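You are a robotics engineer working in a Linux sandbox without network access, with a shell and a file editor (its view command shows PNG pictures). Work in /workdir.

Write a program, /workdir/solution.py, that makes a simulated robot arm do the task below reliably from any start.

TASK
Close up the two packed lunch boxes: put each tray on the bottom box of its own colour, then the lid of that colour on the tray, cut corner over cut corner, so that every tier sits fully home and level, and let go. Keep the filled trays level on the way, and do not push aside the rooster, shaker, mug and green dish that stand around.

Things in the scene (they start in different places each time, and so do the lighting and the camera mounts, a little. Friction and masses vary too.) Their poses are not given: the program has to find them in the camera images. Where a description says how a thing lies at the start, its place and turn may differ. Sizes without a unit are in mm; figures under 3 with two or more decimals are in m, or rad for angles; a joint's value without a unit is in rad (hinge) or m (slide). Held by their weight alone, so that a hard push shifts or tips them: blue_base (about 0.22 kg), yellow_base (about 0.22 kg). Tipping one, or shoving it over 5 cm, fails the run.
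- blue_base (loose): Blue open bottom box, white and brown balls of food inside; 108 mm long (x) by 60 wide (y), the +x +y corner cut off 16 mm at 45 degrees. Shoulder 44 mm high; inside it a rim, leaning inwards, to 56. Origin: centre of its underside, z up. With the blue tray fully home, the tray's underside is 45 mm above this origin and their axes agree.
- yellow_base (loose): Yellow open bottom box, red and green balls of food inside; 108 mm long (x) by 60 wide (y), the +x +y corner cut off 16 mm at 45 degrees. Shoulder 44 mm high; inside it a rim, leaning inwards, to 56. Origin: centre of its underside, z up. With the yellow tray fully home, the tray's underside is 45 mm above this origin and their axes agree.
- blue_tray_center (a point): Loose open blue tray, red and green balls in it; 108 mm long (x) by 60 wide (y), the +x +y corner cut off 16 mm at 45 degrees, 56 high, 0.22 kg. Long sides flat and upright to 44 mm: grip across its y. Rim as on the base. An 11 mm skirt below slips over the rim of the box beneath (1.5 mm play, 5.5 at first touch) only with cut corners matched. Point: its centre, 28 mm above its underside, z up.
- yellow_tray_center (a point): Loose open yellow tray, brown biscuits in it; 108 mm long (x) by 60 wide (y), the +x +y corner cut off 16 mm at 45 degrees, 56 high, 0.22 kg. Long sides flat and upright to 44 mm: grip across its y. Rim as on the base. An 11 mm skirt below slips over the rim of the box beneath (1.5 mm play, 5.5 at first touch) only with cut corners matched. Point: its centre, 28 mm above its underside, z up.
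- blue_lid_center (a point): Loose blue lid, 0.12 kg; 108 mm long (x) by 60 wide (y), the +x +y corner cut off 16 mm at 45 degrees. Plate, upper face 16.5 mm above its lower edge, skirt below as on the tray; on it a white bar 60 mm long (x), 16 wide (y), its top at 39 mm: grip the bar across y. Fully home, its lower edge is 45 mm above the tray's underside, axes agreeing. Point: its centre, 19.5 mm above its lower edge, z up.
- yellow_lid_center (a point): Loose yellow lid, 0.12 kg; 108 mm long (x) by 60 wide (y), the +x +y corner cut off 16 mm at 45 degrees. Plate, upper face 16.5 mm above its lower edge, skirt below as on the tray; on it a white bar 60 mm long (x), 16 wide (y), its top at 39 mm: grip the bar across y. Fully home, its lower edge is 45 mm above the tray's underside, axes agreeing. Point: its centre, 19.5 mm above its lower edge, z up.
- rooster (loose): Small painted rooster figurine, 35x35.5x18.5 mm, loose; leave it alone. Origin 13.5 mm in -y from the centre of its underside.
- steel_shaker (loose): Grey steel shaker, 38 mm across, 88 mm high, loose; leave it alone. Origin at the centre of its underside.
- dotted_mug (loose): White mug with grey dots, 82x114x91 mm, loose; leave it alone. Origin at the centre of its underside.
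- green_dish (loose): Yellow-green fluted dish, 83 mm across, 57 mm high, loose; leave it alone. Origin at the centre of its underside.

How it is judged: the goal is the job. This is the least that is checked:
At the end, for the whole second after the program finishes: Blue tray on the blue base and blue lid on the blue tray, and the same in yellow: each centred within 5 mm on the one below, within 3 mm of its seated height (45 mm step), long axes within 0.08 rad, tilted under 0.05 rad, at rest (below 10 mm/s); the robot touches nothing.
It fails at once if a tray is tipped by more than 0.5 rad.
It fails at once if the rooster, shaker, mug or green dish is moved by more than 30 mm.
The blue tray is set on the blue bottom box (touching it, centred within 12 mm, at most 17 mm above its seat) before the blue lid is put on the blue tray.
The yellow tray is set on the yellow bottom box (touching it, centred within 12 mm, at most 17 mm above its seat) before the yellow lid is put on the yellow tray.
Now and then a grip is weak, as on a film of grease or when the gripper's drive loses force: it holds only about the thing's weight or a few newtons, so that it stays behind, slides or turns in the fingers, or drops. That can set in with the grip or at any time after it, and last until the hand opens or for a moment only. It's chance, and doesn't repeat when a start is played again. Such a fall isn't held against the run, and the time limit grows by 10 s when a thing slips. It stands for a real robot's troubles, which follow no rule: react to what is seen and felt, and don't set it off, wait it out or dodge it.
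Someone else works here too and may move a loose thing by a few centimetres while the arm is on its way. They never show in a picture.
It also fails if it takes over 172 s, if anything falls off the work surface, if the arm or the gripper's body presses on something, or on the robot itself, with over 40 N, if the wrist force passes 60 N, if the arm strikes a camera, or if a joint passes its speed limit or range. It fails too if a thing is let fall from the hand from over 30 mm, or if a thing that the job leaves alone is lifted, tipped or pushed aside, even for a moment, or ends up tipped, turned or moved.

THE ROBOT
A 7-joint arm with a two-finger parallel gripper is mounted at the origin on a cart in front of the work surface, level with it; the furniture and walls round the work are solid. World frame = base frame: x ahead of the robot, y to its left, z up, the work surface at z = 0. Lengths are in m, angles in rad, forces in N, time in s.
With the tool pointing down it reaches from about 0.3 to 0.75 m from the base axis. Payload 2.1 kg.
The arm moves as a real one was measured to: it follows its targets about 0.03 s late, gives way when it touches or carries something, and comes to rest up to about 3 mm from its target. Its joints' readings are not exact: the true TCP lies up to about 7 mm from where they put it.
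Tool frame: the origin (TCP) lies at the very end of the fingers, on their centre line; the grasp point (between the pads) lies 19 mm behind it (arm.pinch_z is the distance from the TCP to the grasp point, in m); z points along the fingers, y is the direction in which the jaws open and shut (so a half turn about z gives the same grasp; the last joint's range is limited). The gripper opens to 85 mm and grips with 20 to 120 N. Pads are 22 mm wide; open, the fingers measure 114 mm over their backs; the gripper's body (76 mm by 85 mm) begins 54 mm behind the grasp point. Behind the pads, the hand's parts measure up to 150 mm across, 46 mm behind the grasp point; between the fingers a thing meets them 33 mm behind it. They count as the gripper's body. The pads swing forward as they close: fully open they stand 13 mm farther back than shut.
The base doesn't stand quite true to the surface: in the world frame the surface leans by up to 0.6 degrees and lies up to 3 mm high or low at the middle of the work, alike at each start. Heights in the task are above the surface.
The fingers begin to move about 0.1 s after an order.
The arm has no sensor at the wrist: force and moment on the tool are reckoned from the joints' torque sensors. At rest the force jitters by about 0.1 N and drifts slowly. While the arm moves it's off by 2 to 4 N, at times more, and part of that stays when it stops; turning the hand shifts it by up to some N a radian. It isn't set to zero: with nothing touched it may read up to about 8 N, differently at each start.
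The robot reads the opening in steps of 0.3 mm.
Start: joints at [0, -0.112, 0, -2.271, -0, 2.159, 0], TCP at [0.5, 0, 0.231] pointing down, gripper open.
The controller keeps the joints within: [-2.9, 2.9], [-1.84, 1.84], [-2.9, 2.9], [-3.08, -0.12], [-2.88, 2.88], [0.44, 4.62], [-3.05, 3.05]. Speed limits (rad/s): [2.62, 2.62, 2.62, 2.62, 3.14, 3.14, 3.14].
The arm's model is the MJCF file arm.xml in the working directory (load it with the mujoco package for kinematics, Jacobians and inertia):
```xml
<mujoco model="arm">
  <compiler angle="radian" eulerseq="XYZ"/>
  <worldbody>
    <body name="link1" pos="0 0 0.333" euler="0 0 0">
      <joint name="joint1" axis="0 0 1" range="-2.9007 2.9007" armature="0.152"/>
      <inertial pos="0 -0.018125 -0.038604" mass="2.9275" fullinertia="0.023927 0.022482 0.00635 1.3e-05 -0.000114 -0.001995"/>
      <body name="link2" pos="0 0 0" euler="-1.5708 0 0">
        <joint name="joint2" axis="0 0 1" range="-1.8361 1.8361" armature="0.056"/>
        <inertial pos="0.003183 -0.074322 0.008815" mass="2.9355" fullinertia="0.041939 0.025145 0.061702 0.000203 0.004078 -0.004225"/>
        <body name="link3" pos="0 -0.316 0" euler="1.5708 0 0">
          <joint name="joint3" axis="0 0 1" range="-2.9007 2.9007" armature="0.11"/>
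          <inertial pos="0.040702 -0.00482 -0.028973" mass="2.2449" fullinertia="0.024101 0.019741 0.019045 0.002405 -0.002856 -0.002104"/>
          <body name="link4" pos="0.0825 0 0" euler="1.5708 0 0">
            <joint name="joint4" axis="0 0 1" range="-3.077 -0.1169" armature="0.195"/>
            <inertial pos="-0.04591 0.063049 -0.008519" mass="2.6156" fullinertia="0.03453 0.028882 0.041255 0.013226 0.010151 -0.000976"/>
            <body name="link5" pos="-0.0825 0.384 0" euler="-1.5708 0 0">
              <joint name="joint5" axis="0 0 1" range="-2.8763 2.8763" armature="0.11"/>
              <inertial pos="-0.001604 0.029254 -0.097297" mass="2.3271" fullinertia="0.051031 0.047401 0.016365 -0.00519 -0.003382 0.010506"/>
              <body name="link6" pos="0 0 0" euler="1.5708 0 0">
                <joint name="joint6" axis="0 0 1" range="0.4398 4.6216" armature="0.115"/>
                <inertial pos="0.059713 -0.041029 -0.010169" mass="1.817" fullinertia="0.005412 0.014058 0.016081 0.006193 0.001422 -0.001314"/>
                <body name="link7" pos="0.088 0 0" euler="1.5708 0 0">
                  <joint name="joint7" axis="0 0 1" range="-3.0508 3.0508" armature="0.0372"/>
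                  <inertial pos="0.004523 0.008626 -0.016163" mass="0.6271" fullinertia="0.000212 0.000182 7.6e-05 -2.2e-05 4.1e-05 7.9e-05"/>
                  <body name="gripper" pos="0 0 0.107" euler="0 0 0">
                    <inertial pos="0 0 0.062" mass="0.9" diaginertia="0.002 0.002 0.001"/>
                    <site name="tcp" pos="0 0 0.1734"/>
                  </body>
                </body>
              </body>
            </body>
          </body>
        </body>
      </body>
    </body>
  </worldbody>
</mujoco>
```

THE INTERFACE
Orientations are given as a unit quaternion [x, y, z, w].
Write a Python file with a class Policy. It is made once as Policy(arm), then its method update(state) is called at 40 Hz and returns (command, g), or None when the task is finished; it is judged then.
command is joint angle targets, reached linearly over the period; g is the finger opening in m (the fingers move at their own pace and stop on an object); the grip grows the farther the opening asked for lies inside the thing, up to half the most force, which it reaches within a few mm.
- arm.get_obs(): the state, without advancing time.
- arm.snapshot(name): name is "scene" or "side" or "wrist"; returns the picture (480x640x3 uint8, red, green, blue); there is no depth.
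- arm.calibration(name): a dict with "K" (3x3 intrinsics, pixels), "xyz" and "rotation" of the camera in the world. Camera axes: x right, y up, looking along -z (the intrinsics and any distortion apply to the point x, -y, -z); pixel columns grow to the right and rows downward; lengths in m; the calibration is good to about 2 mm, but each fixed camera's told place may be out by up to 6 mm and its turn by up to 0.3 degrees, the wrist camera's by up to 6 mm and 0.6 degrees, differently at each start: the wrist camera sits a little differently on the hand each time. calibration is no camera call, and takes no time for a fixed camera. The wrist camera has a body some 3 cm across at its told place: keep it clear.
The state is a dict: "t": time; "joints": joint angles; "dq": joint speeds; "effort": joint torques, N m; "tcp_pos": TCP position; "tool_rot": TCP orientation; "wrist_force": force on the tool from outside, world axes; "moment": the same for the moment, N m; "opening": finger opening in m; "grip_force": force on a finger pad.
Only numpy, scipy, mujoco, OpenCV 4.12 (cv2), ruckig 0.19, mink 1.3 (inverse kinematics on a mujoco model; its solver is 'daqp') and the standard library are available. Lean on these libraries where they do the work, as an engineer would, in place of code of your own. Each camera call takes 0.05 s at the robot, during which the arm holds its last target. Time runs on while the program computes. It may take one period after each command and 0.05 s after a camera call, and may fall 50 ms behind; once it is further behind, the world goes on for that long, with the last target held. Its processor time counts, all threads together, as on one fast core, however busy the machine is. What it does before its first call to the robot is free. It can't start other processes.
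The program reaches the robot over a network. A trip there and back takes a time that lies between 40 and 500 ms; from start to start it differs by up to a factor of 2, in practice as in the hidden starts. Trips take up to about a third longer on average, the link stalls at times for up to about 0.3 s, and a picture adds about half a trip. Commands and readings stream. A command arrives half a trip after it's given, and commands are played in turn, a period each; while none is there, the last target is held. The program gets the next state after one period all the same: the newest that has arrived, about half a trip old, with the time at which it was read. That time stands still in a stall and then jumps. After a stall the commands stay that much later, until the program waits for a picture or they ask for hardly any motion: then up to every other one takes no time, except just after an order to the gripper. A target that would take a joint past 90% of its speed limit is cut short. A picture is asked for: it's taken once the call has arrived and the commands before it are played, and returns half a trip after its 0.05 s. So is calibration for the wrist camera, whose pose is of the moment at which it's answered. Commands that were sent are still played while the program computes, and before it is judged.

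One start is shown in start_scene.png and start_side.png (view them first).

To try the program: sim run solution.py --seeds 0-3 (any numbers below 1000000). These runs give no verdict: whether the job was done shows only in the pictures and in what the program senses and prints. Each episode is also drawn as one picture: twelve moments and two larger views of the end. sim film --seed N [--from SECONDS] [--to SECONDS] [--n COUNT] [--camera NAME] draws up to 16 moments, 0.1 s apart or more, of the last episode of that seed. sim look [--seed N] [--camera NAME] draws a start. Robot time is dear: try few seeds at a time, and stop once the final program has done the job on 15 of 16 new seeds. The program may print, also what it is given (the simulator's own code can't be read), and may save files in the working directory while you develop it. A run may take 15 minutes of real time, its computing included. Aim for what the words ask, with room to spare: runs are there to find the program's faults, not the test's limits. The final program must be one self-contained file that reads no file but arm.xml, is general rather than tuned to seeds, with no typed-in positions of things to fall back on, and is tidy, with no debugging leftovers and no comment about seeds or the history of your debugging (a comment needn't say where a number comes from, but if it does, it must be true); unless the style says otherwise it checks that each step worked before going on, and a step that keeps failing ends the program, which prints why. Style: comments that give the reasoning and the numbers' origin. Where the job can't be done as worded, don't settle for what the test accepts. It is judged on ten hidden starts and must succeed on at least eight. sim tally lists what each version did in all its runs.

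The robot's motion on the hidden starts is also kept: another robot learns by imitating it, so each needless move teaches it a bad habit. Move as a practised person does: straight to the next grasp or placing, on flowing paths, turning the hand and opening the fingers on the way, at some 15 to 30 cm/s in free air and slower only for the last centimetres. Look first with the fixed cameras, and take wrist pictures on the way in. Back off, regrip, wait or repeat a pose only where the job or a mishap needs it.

View /workdir/start_scene.png

View /workdir/start_side.png

```bash
cd /workdir; ls -la; sim --help; nproc; python -V; pip list 2>/dev/null
```

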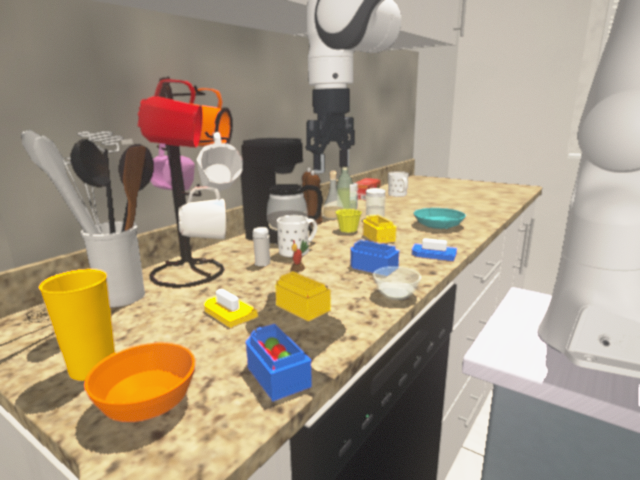

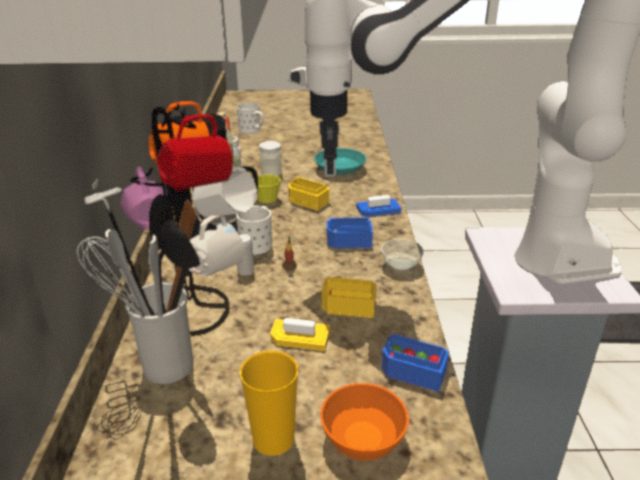

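```text
total 884
drwxr-xr-x  3 agent agent   4096 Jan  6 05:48 .
drwxr-xr-x 23 root  root    4096 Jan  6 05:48 ..
-rw-r--r--  1 agent agent   2515 Jan  1  1970 arm.xml
drwxr-xr-x  2 agent agent   4096 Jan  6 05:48 pics
-rw-r--r--  1 agent agent 416278 Jan  1  1970 start_scene.png
-rw-r--r--  1 agent agent 467792 Jan  1  1970 start_side.png
usage: sim [-h] {run,look,film,tally} ...

positional arguments:
  {run,look,film,tally}

options:
  -h, --help            show this help message and exit
4
Python 3.13.15
```

```bash
cd /workdir; for c in run look film tally; do sim $c --help; done; ls pics; python -c "import cv2,scipy,mujoco,numpy; print(cv2.__version__,scipy.__version__,mujoco.__version__,numpy.__version__)"; python -c "import matplotlib"; for s in 1 2 3; do sim look --seed $s; done; sim look --seed 1 --camera wrist
```

```text
usage: sim run [-h] [--seeds SEEDS] [--film] program

positional arguments:
  program

options:
  -h, --help     show this help message and exit
  --seeds SEEDS
  --film
usage: sim look [-h] [--seed SEED] [--camera CAMERA]

options:
  -h, --help       show this help message and exit
  --seed SEED
  --camera CAMERA
usage: sim film [-h] [--seed SEED] [--from START] [--to STOP] [--n N]
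                [--camera CAMERA]

options:
  -h, --help       show this help message and exit
  --seed SEED
  --from START
  --to STOP
  --n N
  --camera CAMERA
usage: sim tally [-h] [program]

positional arguments:
  program

options:
  -h, --help  show this help message and exit
4.12.0 1.16.1 3.10.0 2.3.5
picture: /workdir/pics/look_1.png
picture: /workdir/pics/look_2.png
picture: /workdir/pics/look_3.png
picture: /workdir/pics/look_4.png
Traceback (most recent call last):
  File "<string>", line 1, in <module>
    import matplotlib
ModuleNotFoundError: No module named 'matplotlib'
```

View /workdir/pics/look_1.png

View /workdir/pics/look_2.png

View /workdir/pics/look_3.png

View /workdir/pics/look_4.png

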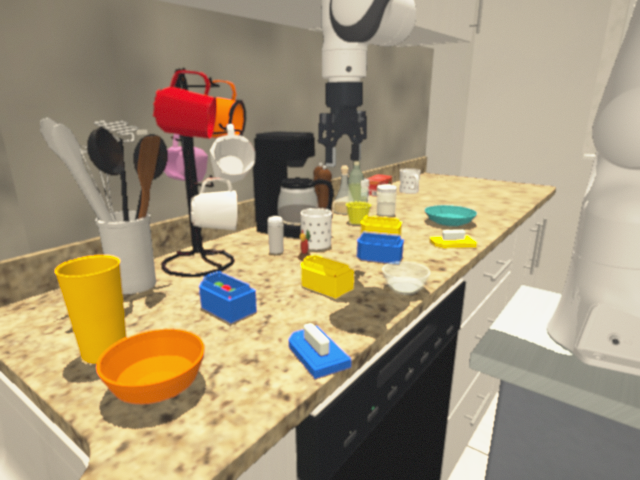

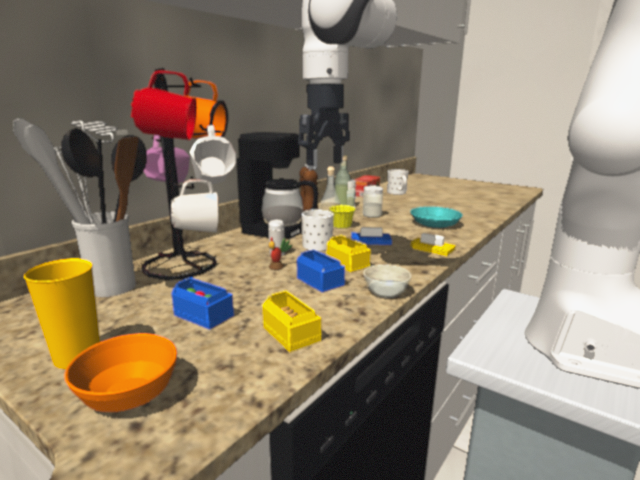

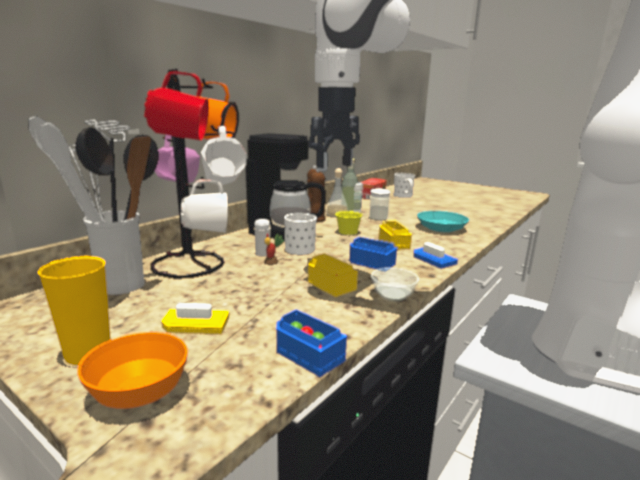

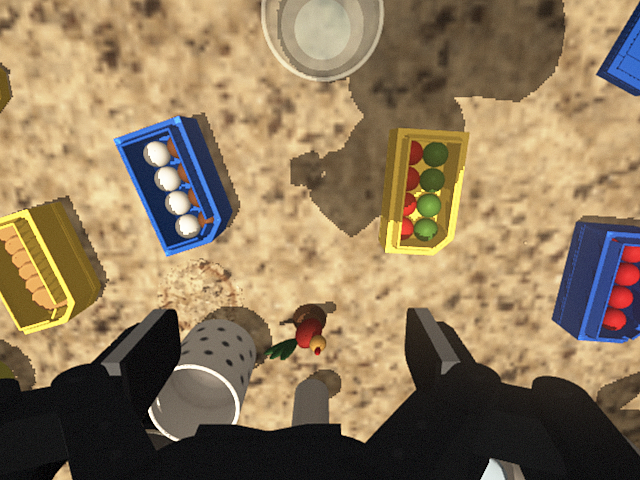

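```bash
cd /workdir; mkdir -p data; cat > probe.py <<'E'
import numpy as np, pickle, time, os
class Policy:
    def __init__(s, arm):
        s.arm=arm; print([a for a in dir(arm) if not a.startswith('_')], arm.pinch_z)
        d={}
        d['obs']=arm.get_obs(); print(d['obs'])
        for n in ('scene','side','wrist'):
            im=arm.snapshot(n); t1=arm.get_obs()['t']; c=arm.calibration(n); d[n]=(im,c); print(n,t1,arm.get_obs()['t'],c)
        k=len([f for f in os.listdir('data') if f.startswith('p')])
        pickle.dump(d,open(f'data/p{time.time_ns()}.pkl','wb'))
        s.n=0
    def update(s,st):
        s.n+=1
        print(round(st['t'],3),end=' ')
        if s.n>12: return None
        return st['joints'],0.085
E
sim run probe.py --seeds 0-1; ls data
```

```text
seed 0: ran (2.82 s)
  peaks (forces smoothed over 0.04 s; joint_speed as a share of its limit): {'wrist_N': 0.09, 'joint_speed': 0.0}
  printed:
    ['IKError', 'calibration', 'get_obs', 'pinch_z', 'snapshot'] 0.0187
    {'t': 0.0, 'joints': array([-2.07092528e-05, -1.11603187e-01,  2.13616039e-06, -2.27245591e+00,
           -6.21163415e-05,  2.15958159e+00,  2.09402585e-06]), 'dq': array([-1.46748267e-03, -6.67449989e-04, -7.35210481e-04,  4.25122184e-05,
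            9.04988357e-04,  2.06043971e-03,  1.49563615e-04]), 'effort': array([ -0.55804938, -28.42691941,  -0.64777646,  23.860614  ,
             0.47112043,   2.37699745,   0.04595347]), 'tcp_pos': array([ 4.99409632e-01, -2.07555030e-05,  2.30600025e-01]), 'tool_rot': array([ 9.99999798e-01,  6.92432846e-06, -6.35570802e-04,  2.59312138e-05]), 'wrist_force': array([ 1.50138512,  1.33722704, -2.14107934]), 'moment': array([ 0.12775859, -0.23229878, -0.05622565]), 'grip_force': 0.0, 'opening': 0.08552599999999999}
    scene 0.2083 0.2083 {'K': array([[428.0462973 ,   0.        , 318.60915058],
           [  0.        , 428.0462973 , 247.27014886],
           [  0.        ,   0.        ,   1.        ]]), 'xyz': array([-0.02666684,  0.73492728,  0.35906037]), 'rotation': array([-0.18676369,  0.55217023,  0.77741477, -0.23633375])}
    side 0.5417 0.5417 {'K': array([[584.53387091,   0.        , 310.29723231],
           [  0.        , 584.53387091, 236.25257795],
           [  0.        ,   0.        ,   1.        ]]), 'xyz': array([0.51053551, 1.13934121, 0.70885293]), 'rotation': array([-0.00897949,  0.50225071,  0.86467102,  0.00276253])}
    wrist 0.8417 1.0 {'K': array([[378.09691056,   0.        , 323.91801553],
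           [  0.        , 378.09691056, 240.92359701],
           [  0.        ,   0.        ,   1.        ]]), 'xyz': array([0.43156619, 0.00727304, 0.3734118 ]), 'rotation': array([-0.09620863, -0.09565632,  0.70089343,  0.70024436])}
    1.0 1.05 1.058 1.075 1.1 1.125 1.15 1.192 1.225 1.25 1.275 1.3 1.308 
seed 1: ran (2.88 s)
  peaks (forces smoothed over 0.04 s; joint_speed as a share of its limit): {'wrist_N': 0.09, 'joint_speed': 0.0}
  printed:
    ['IKError', 'calibration', 'get_obs', 'pinch_z', 'snapshot'] 0.0187
    {'t': 0.0, 'joints': array([-1.92757362e-05, -1.11601874e-01,  1.36994063e-07, -2.27245734e+00,
           -6.17113907e-05,  2.15958538e+00, -7.39424473e-07]), 'dq': array([-0.00125746, -0.00013406,  0.00200499,  0.00128502,  0.00108528,
            0.00097024,  0.00056104]), 'effort': array([  1.44091134, -27.80262081,   1.35035103,  23.88141457,
             0.6947333 ,   2.71108877,  -0.09584073]), 'tcp_pos': array([ 4.99409954e-01, -2.09342977e-05,  2.30599056e-01]), 'tool_rot': array([ 9.99999798e-01,  7.95204970e-06, -6.35045305e-04,  2.56504512e-05]), 'wrist_force': array([-0.22865864, -2.37883066, -0.58189364]), 'moment': array([-0.0458152 ,  0.04614464, -0.19312694]), 'grip_force': 0.0, 'opening': 0.08552599999999999}
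    scene 0.225 0.225 {'K': array([[428.0462973 ,   0.        , 318.60915058],
           [  0.        , 428.0462973 , 247.27014886],
           [  0.        ,   0.        ,   1.        ]]), 'xyz': array([-0.01051407,  0.75331711,  0.36180498]), 'rotation': array([-0.18893052,  0.54873435,  0.77254555, -0.25762231])}
    side 0.5917 0.5917 {'K': array([[584.53387091,   0.        , 310.29723231],
           [  0.        , 584.53387091, 236.25257795],
           [  0.        ,   0.        ,   1.        ]]), 'xyz': array([0.52796035, 1.14437577, 0.73216475]), 'rotation': array([-0.0031969 ,  0.49498307,  0.86885624,  0.00838881])}
    wrist 0.8917 1.1 {'K': array([[378.09691056,   0.        , 323.91801553],
           [  0.        , 378.09691056, 240.92359701],
           [  0.        ,   0.        ,   1.        ]]), 'xyz': array([0.43156621, 0.00727372, 0.37341698]), 'rotation': array([-0.09620869, -0.09565634,  0.70089343,  0.70024435])}
    1.1 1.125 1.15 1.175 1.2 1.225 1.233 1.258 1.283 1.317 1.342 1.35 1.375 
seed 0 drawn, picture: /workdir/pics/film_2_0.png
seed 1 drawn, picture: /workdir/pics/film_2_1.png
2 run
p1799214584148665878.pkl
p1799214585301349419.pkl
```

```bash
cd /workdir; mkdir -p looks; for s in $(seq 0 23); do for c in side wrist; do p=$(sim look --seed $s --camera $c | awk '{print $2}'); mv $p looks/${c}_$s.png; done; done
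cat > mont.py <<'E'
import cv2,numpy as np
def mont(ims,cols,out,scale=1):
    ims=[cv2.resize(i,None,fx=scale,fy=scale,interpolation=cv2.INTER_AREA if scale<1 else cv2.INTER_CUBIC) for i in ims]
    while len(ims)%cols: ims.append(ims[0]*0)
    cv2.imwrite(out,np.vstack([np.hstack(ims[i:i+cols]) for i in range(0,len(ims),cols)]))
E
python -c "
from mont import *
mont([cv2.imread(f'looks/side_{s}.png')[130:450,170:490] for s in range(24)],6,'m1.png')
mont([cv2.imread(f'looks/wrist_{s}.png') for s in range(24)],5,'m2.png',.6)"
```

View /workdir/m1.png

View /workdir/m2.png

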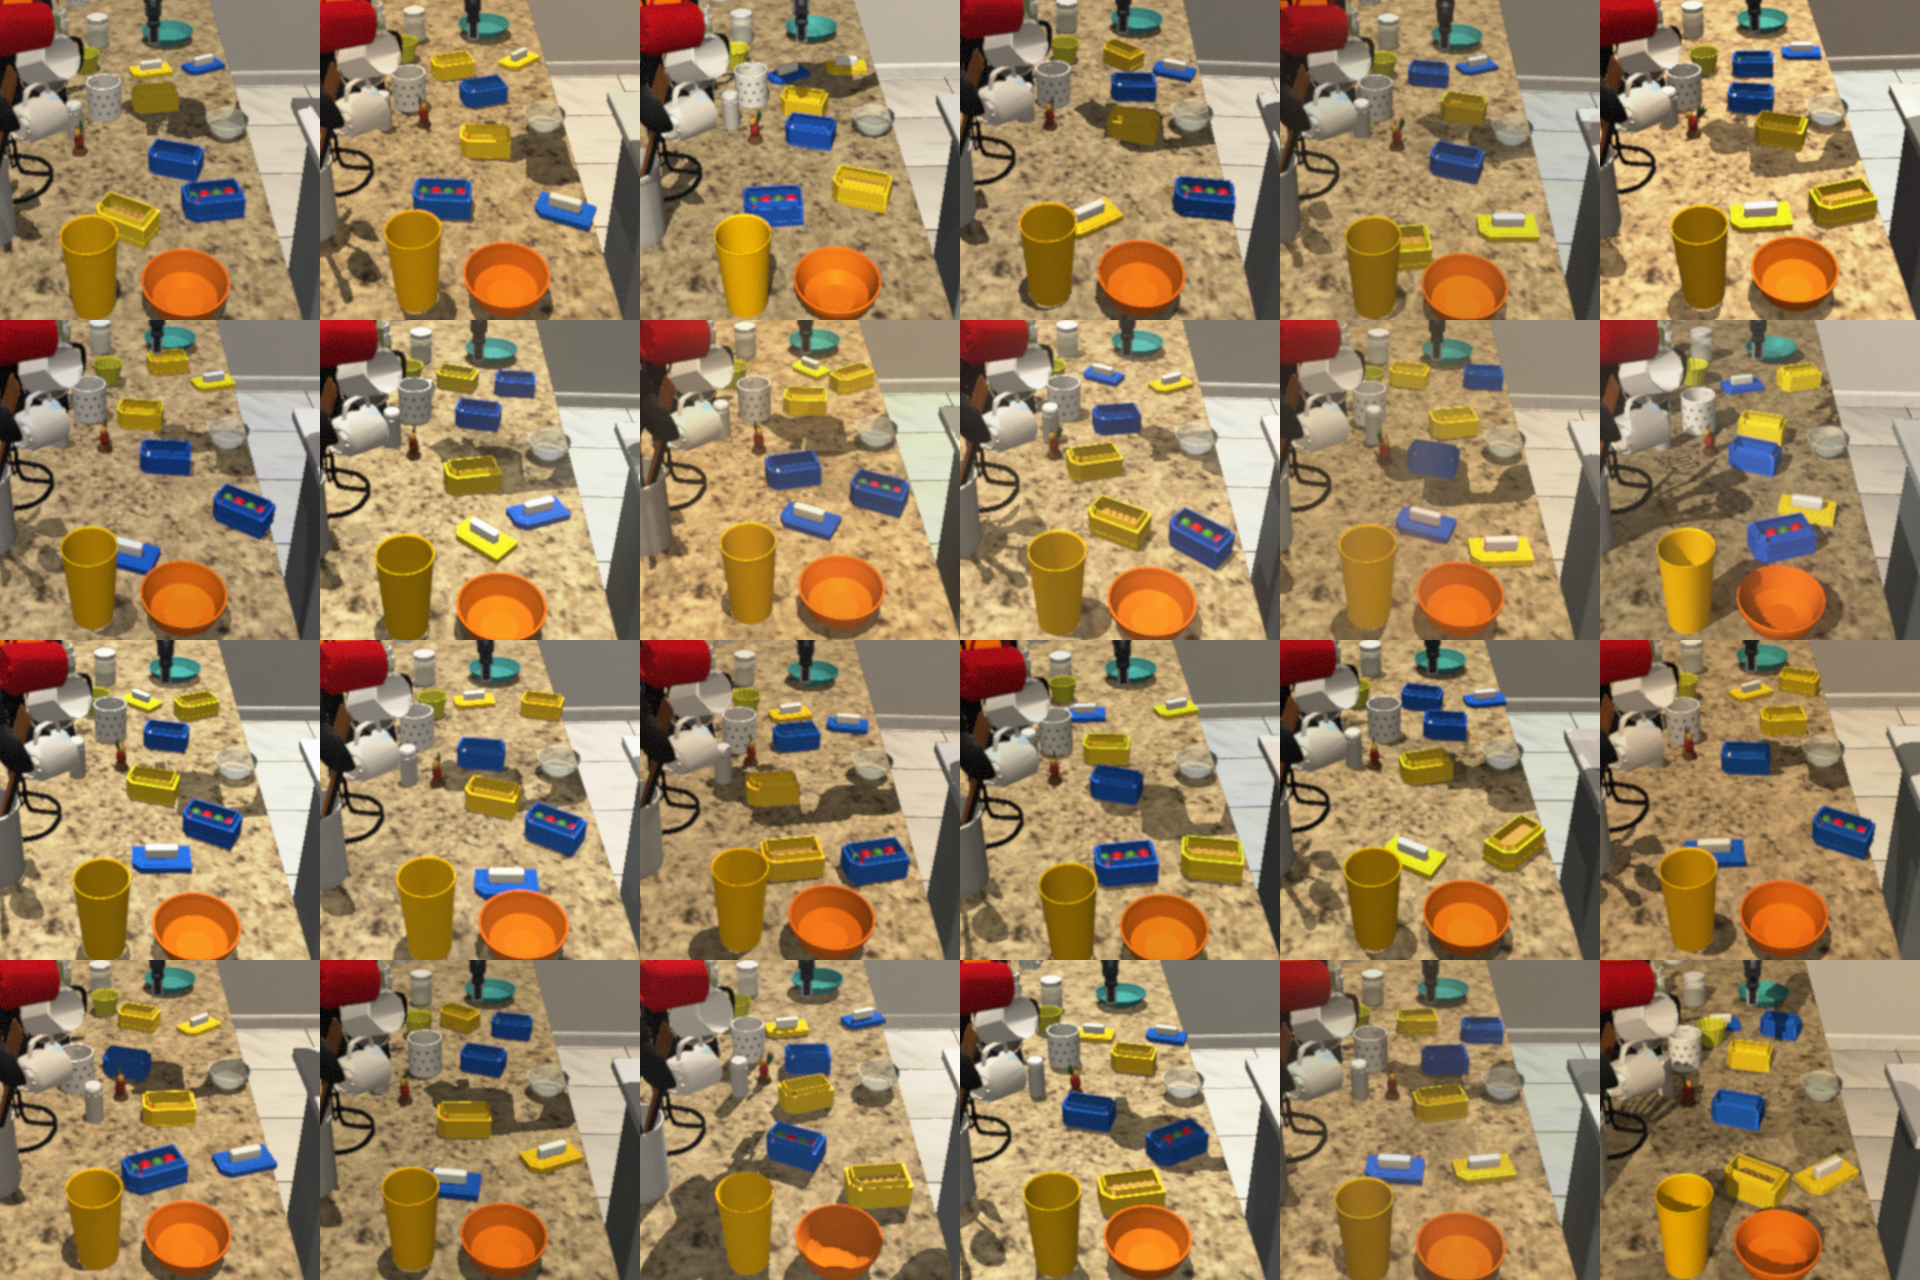

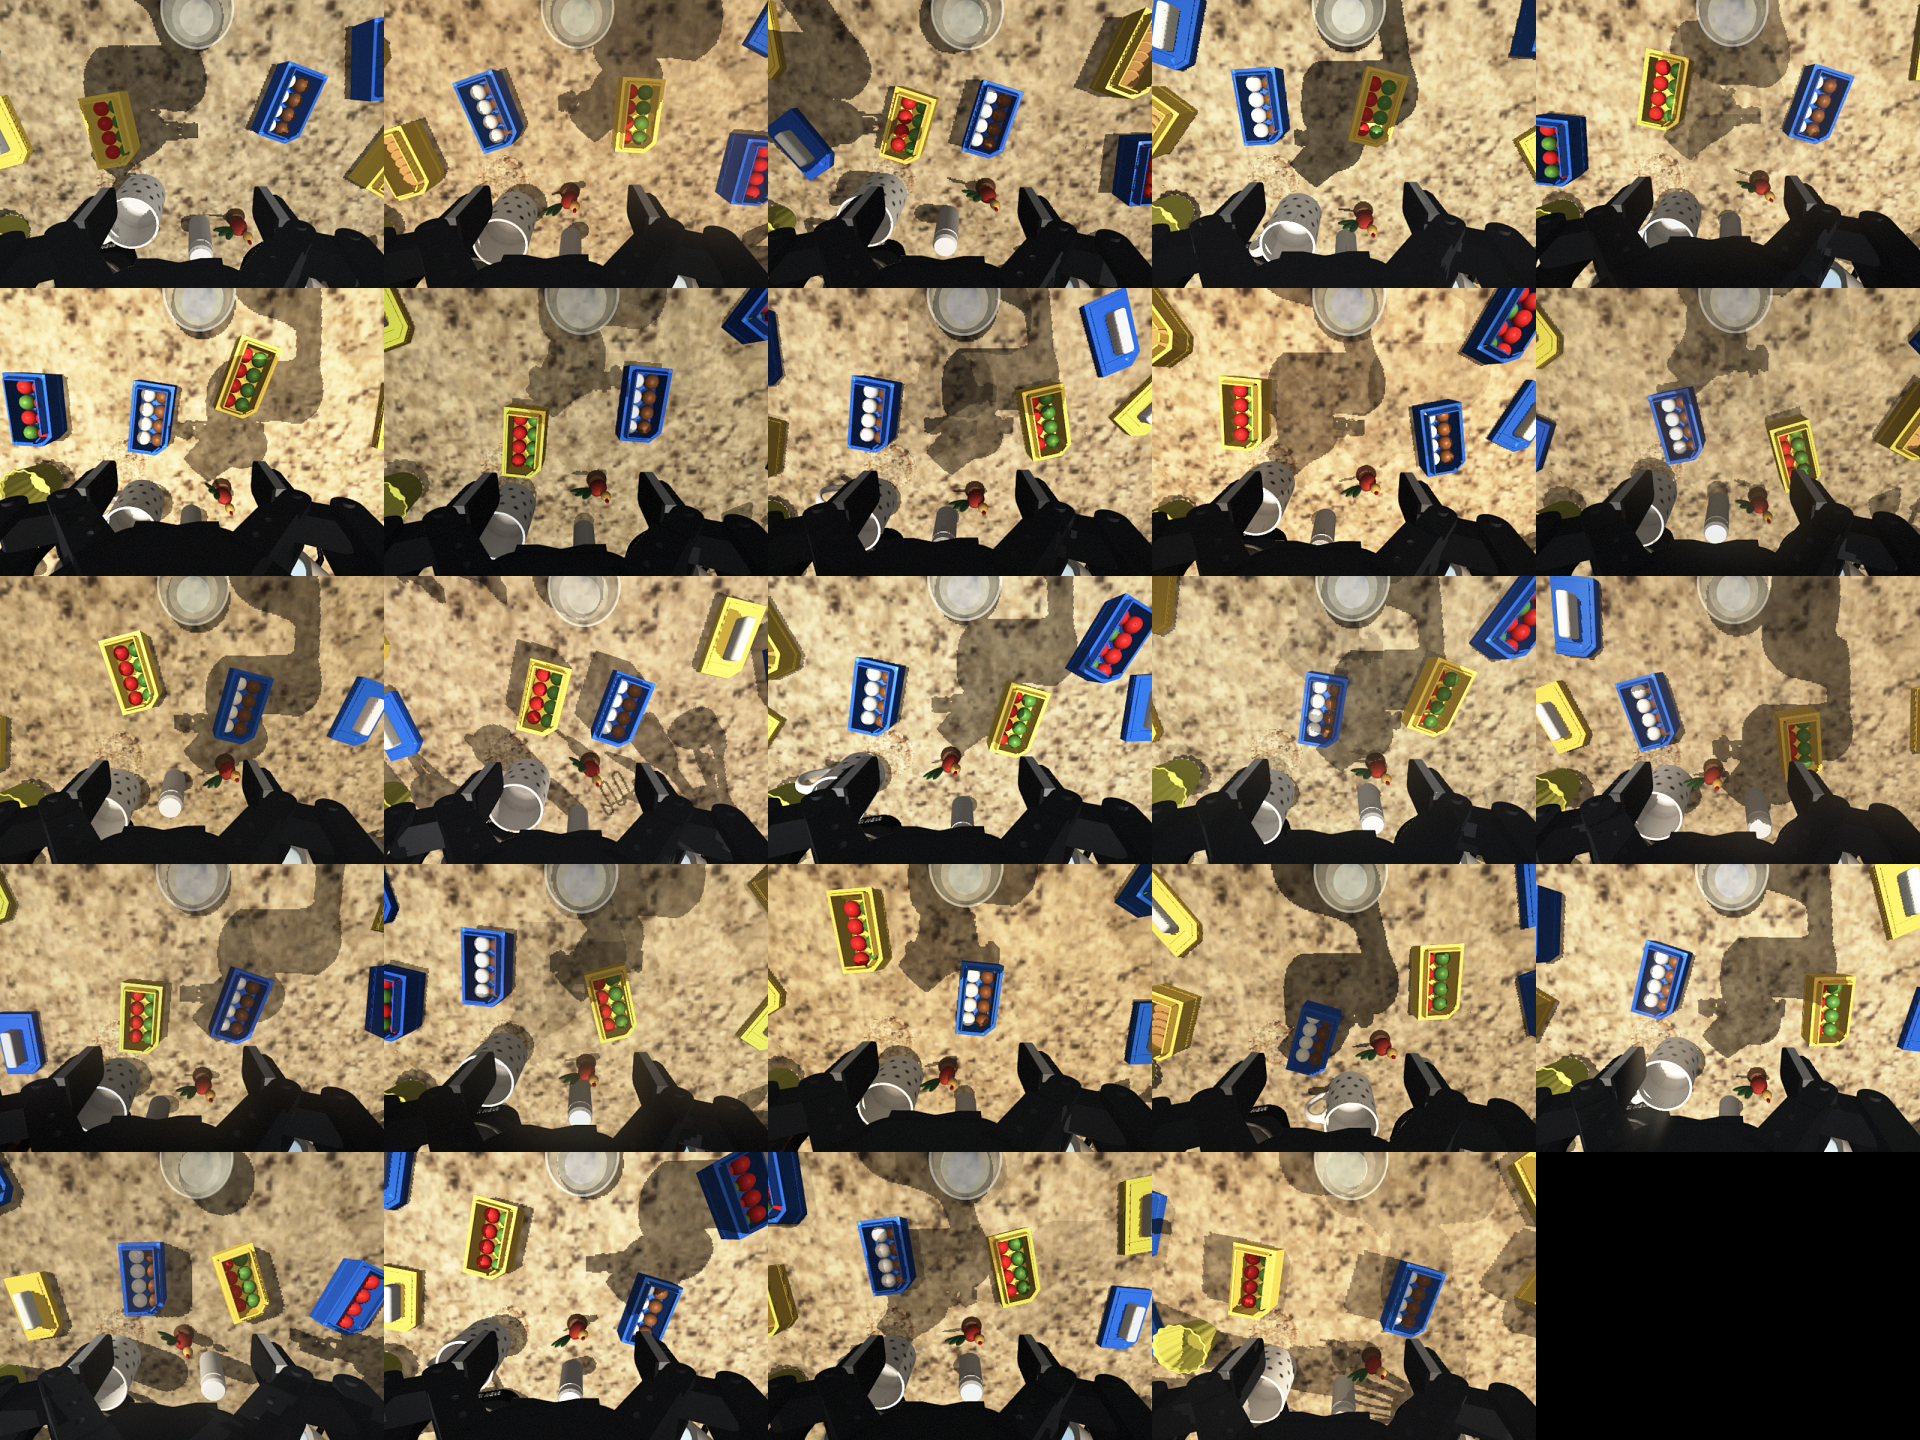

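```bash
cd /workdir; cat > t1.py <<'E'
import pickle,glob,cv2,numpy as np
from scipy.spatial.transform import Rotation as R
from mont import mont
d=pickle.load(open(sorted(glob.glob('data/p*'))[1],'rb'))
ims=[]
for n in ('scene','side'):
    im,c=d[n]; im=cv2.resize(im[...,::-1],None,fx=2,fy=2,interpolation=cv2.INTER_CUBIC)
    Rm=R.from_quat(c['rotation']).as_matrix()@np.diag([1,-1,-1])
    def pr(p):
        v=c['K']@(Rm.T@(np.array(p)-c['xyz'])); return tuple(int(x) for x in (v[:2]/v[2]*2+.5))
    for x in np.arange(.3,.91,.1): cv2.line(im,pr([x,-.6,0]),pr([x,.6,0]),(0,0,255),1); cv2.putText(im,f'{x:.1f}',pr([x,.5,0]),0,.5,(255,0,0),1)
    for y in np.arange(-.6,.61,.1): cv2.line(im,pr([.3,y,0]),pr([.9,y,0]),(0,0,255),1); cv2.putText(im,f'{y:.1f}',pr([.28,y,0]),0,.5,(255,0,0),1)
    cv2.imwrite(f'g_{n}.png',im)
E
python t1.py
```

View /workdir/g_scene.png

View /workdir/g_side.png

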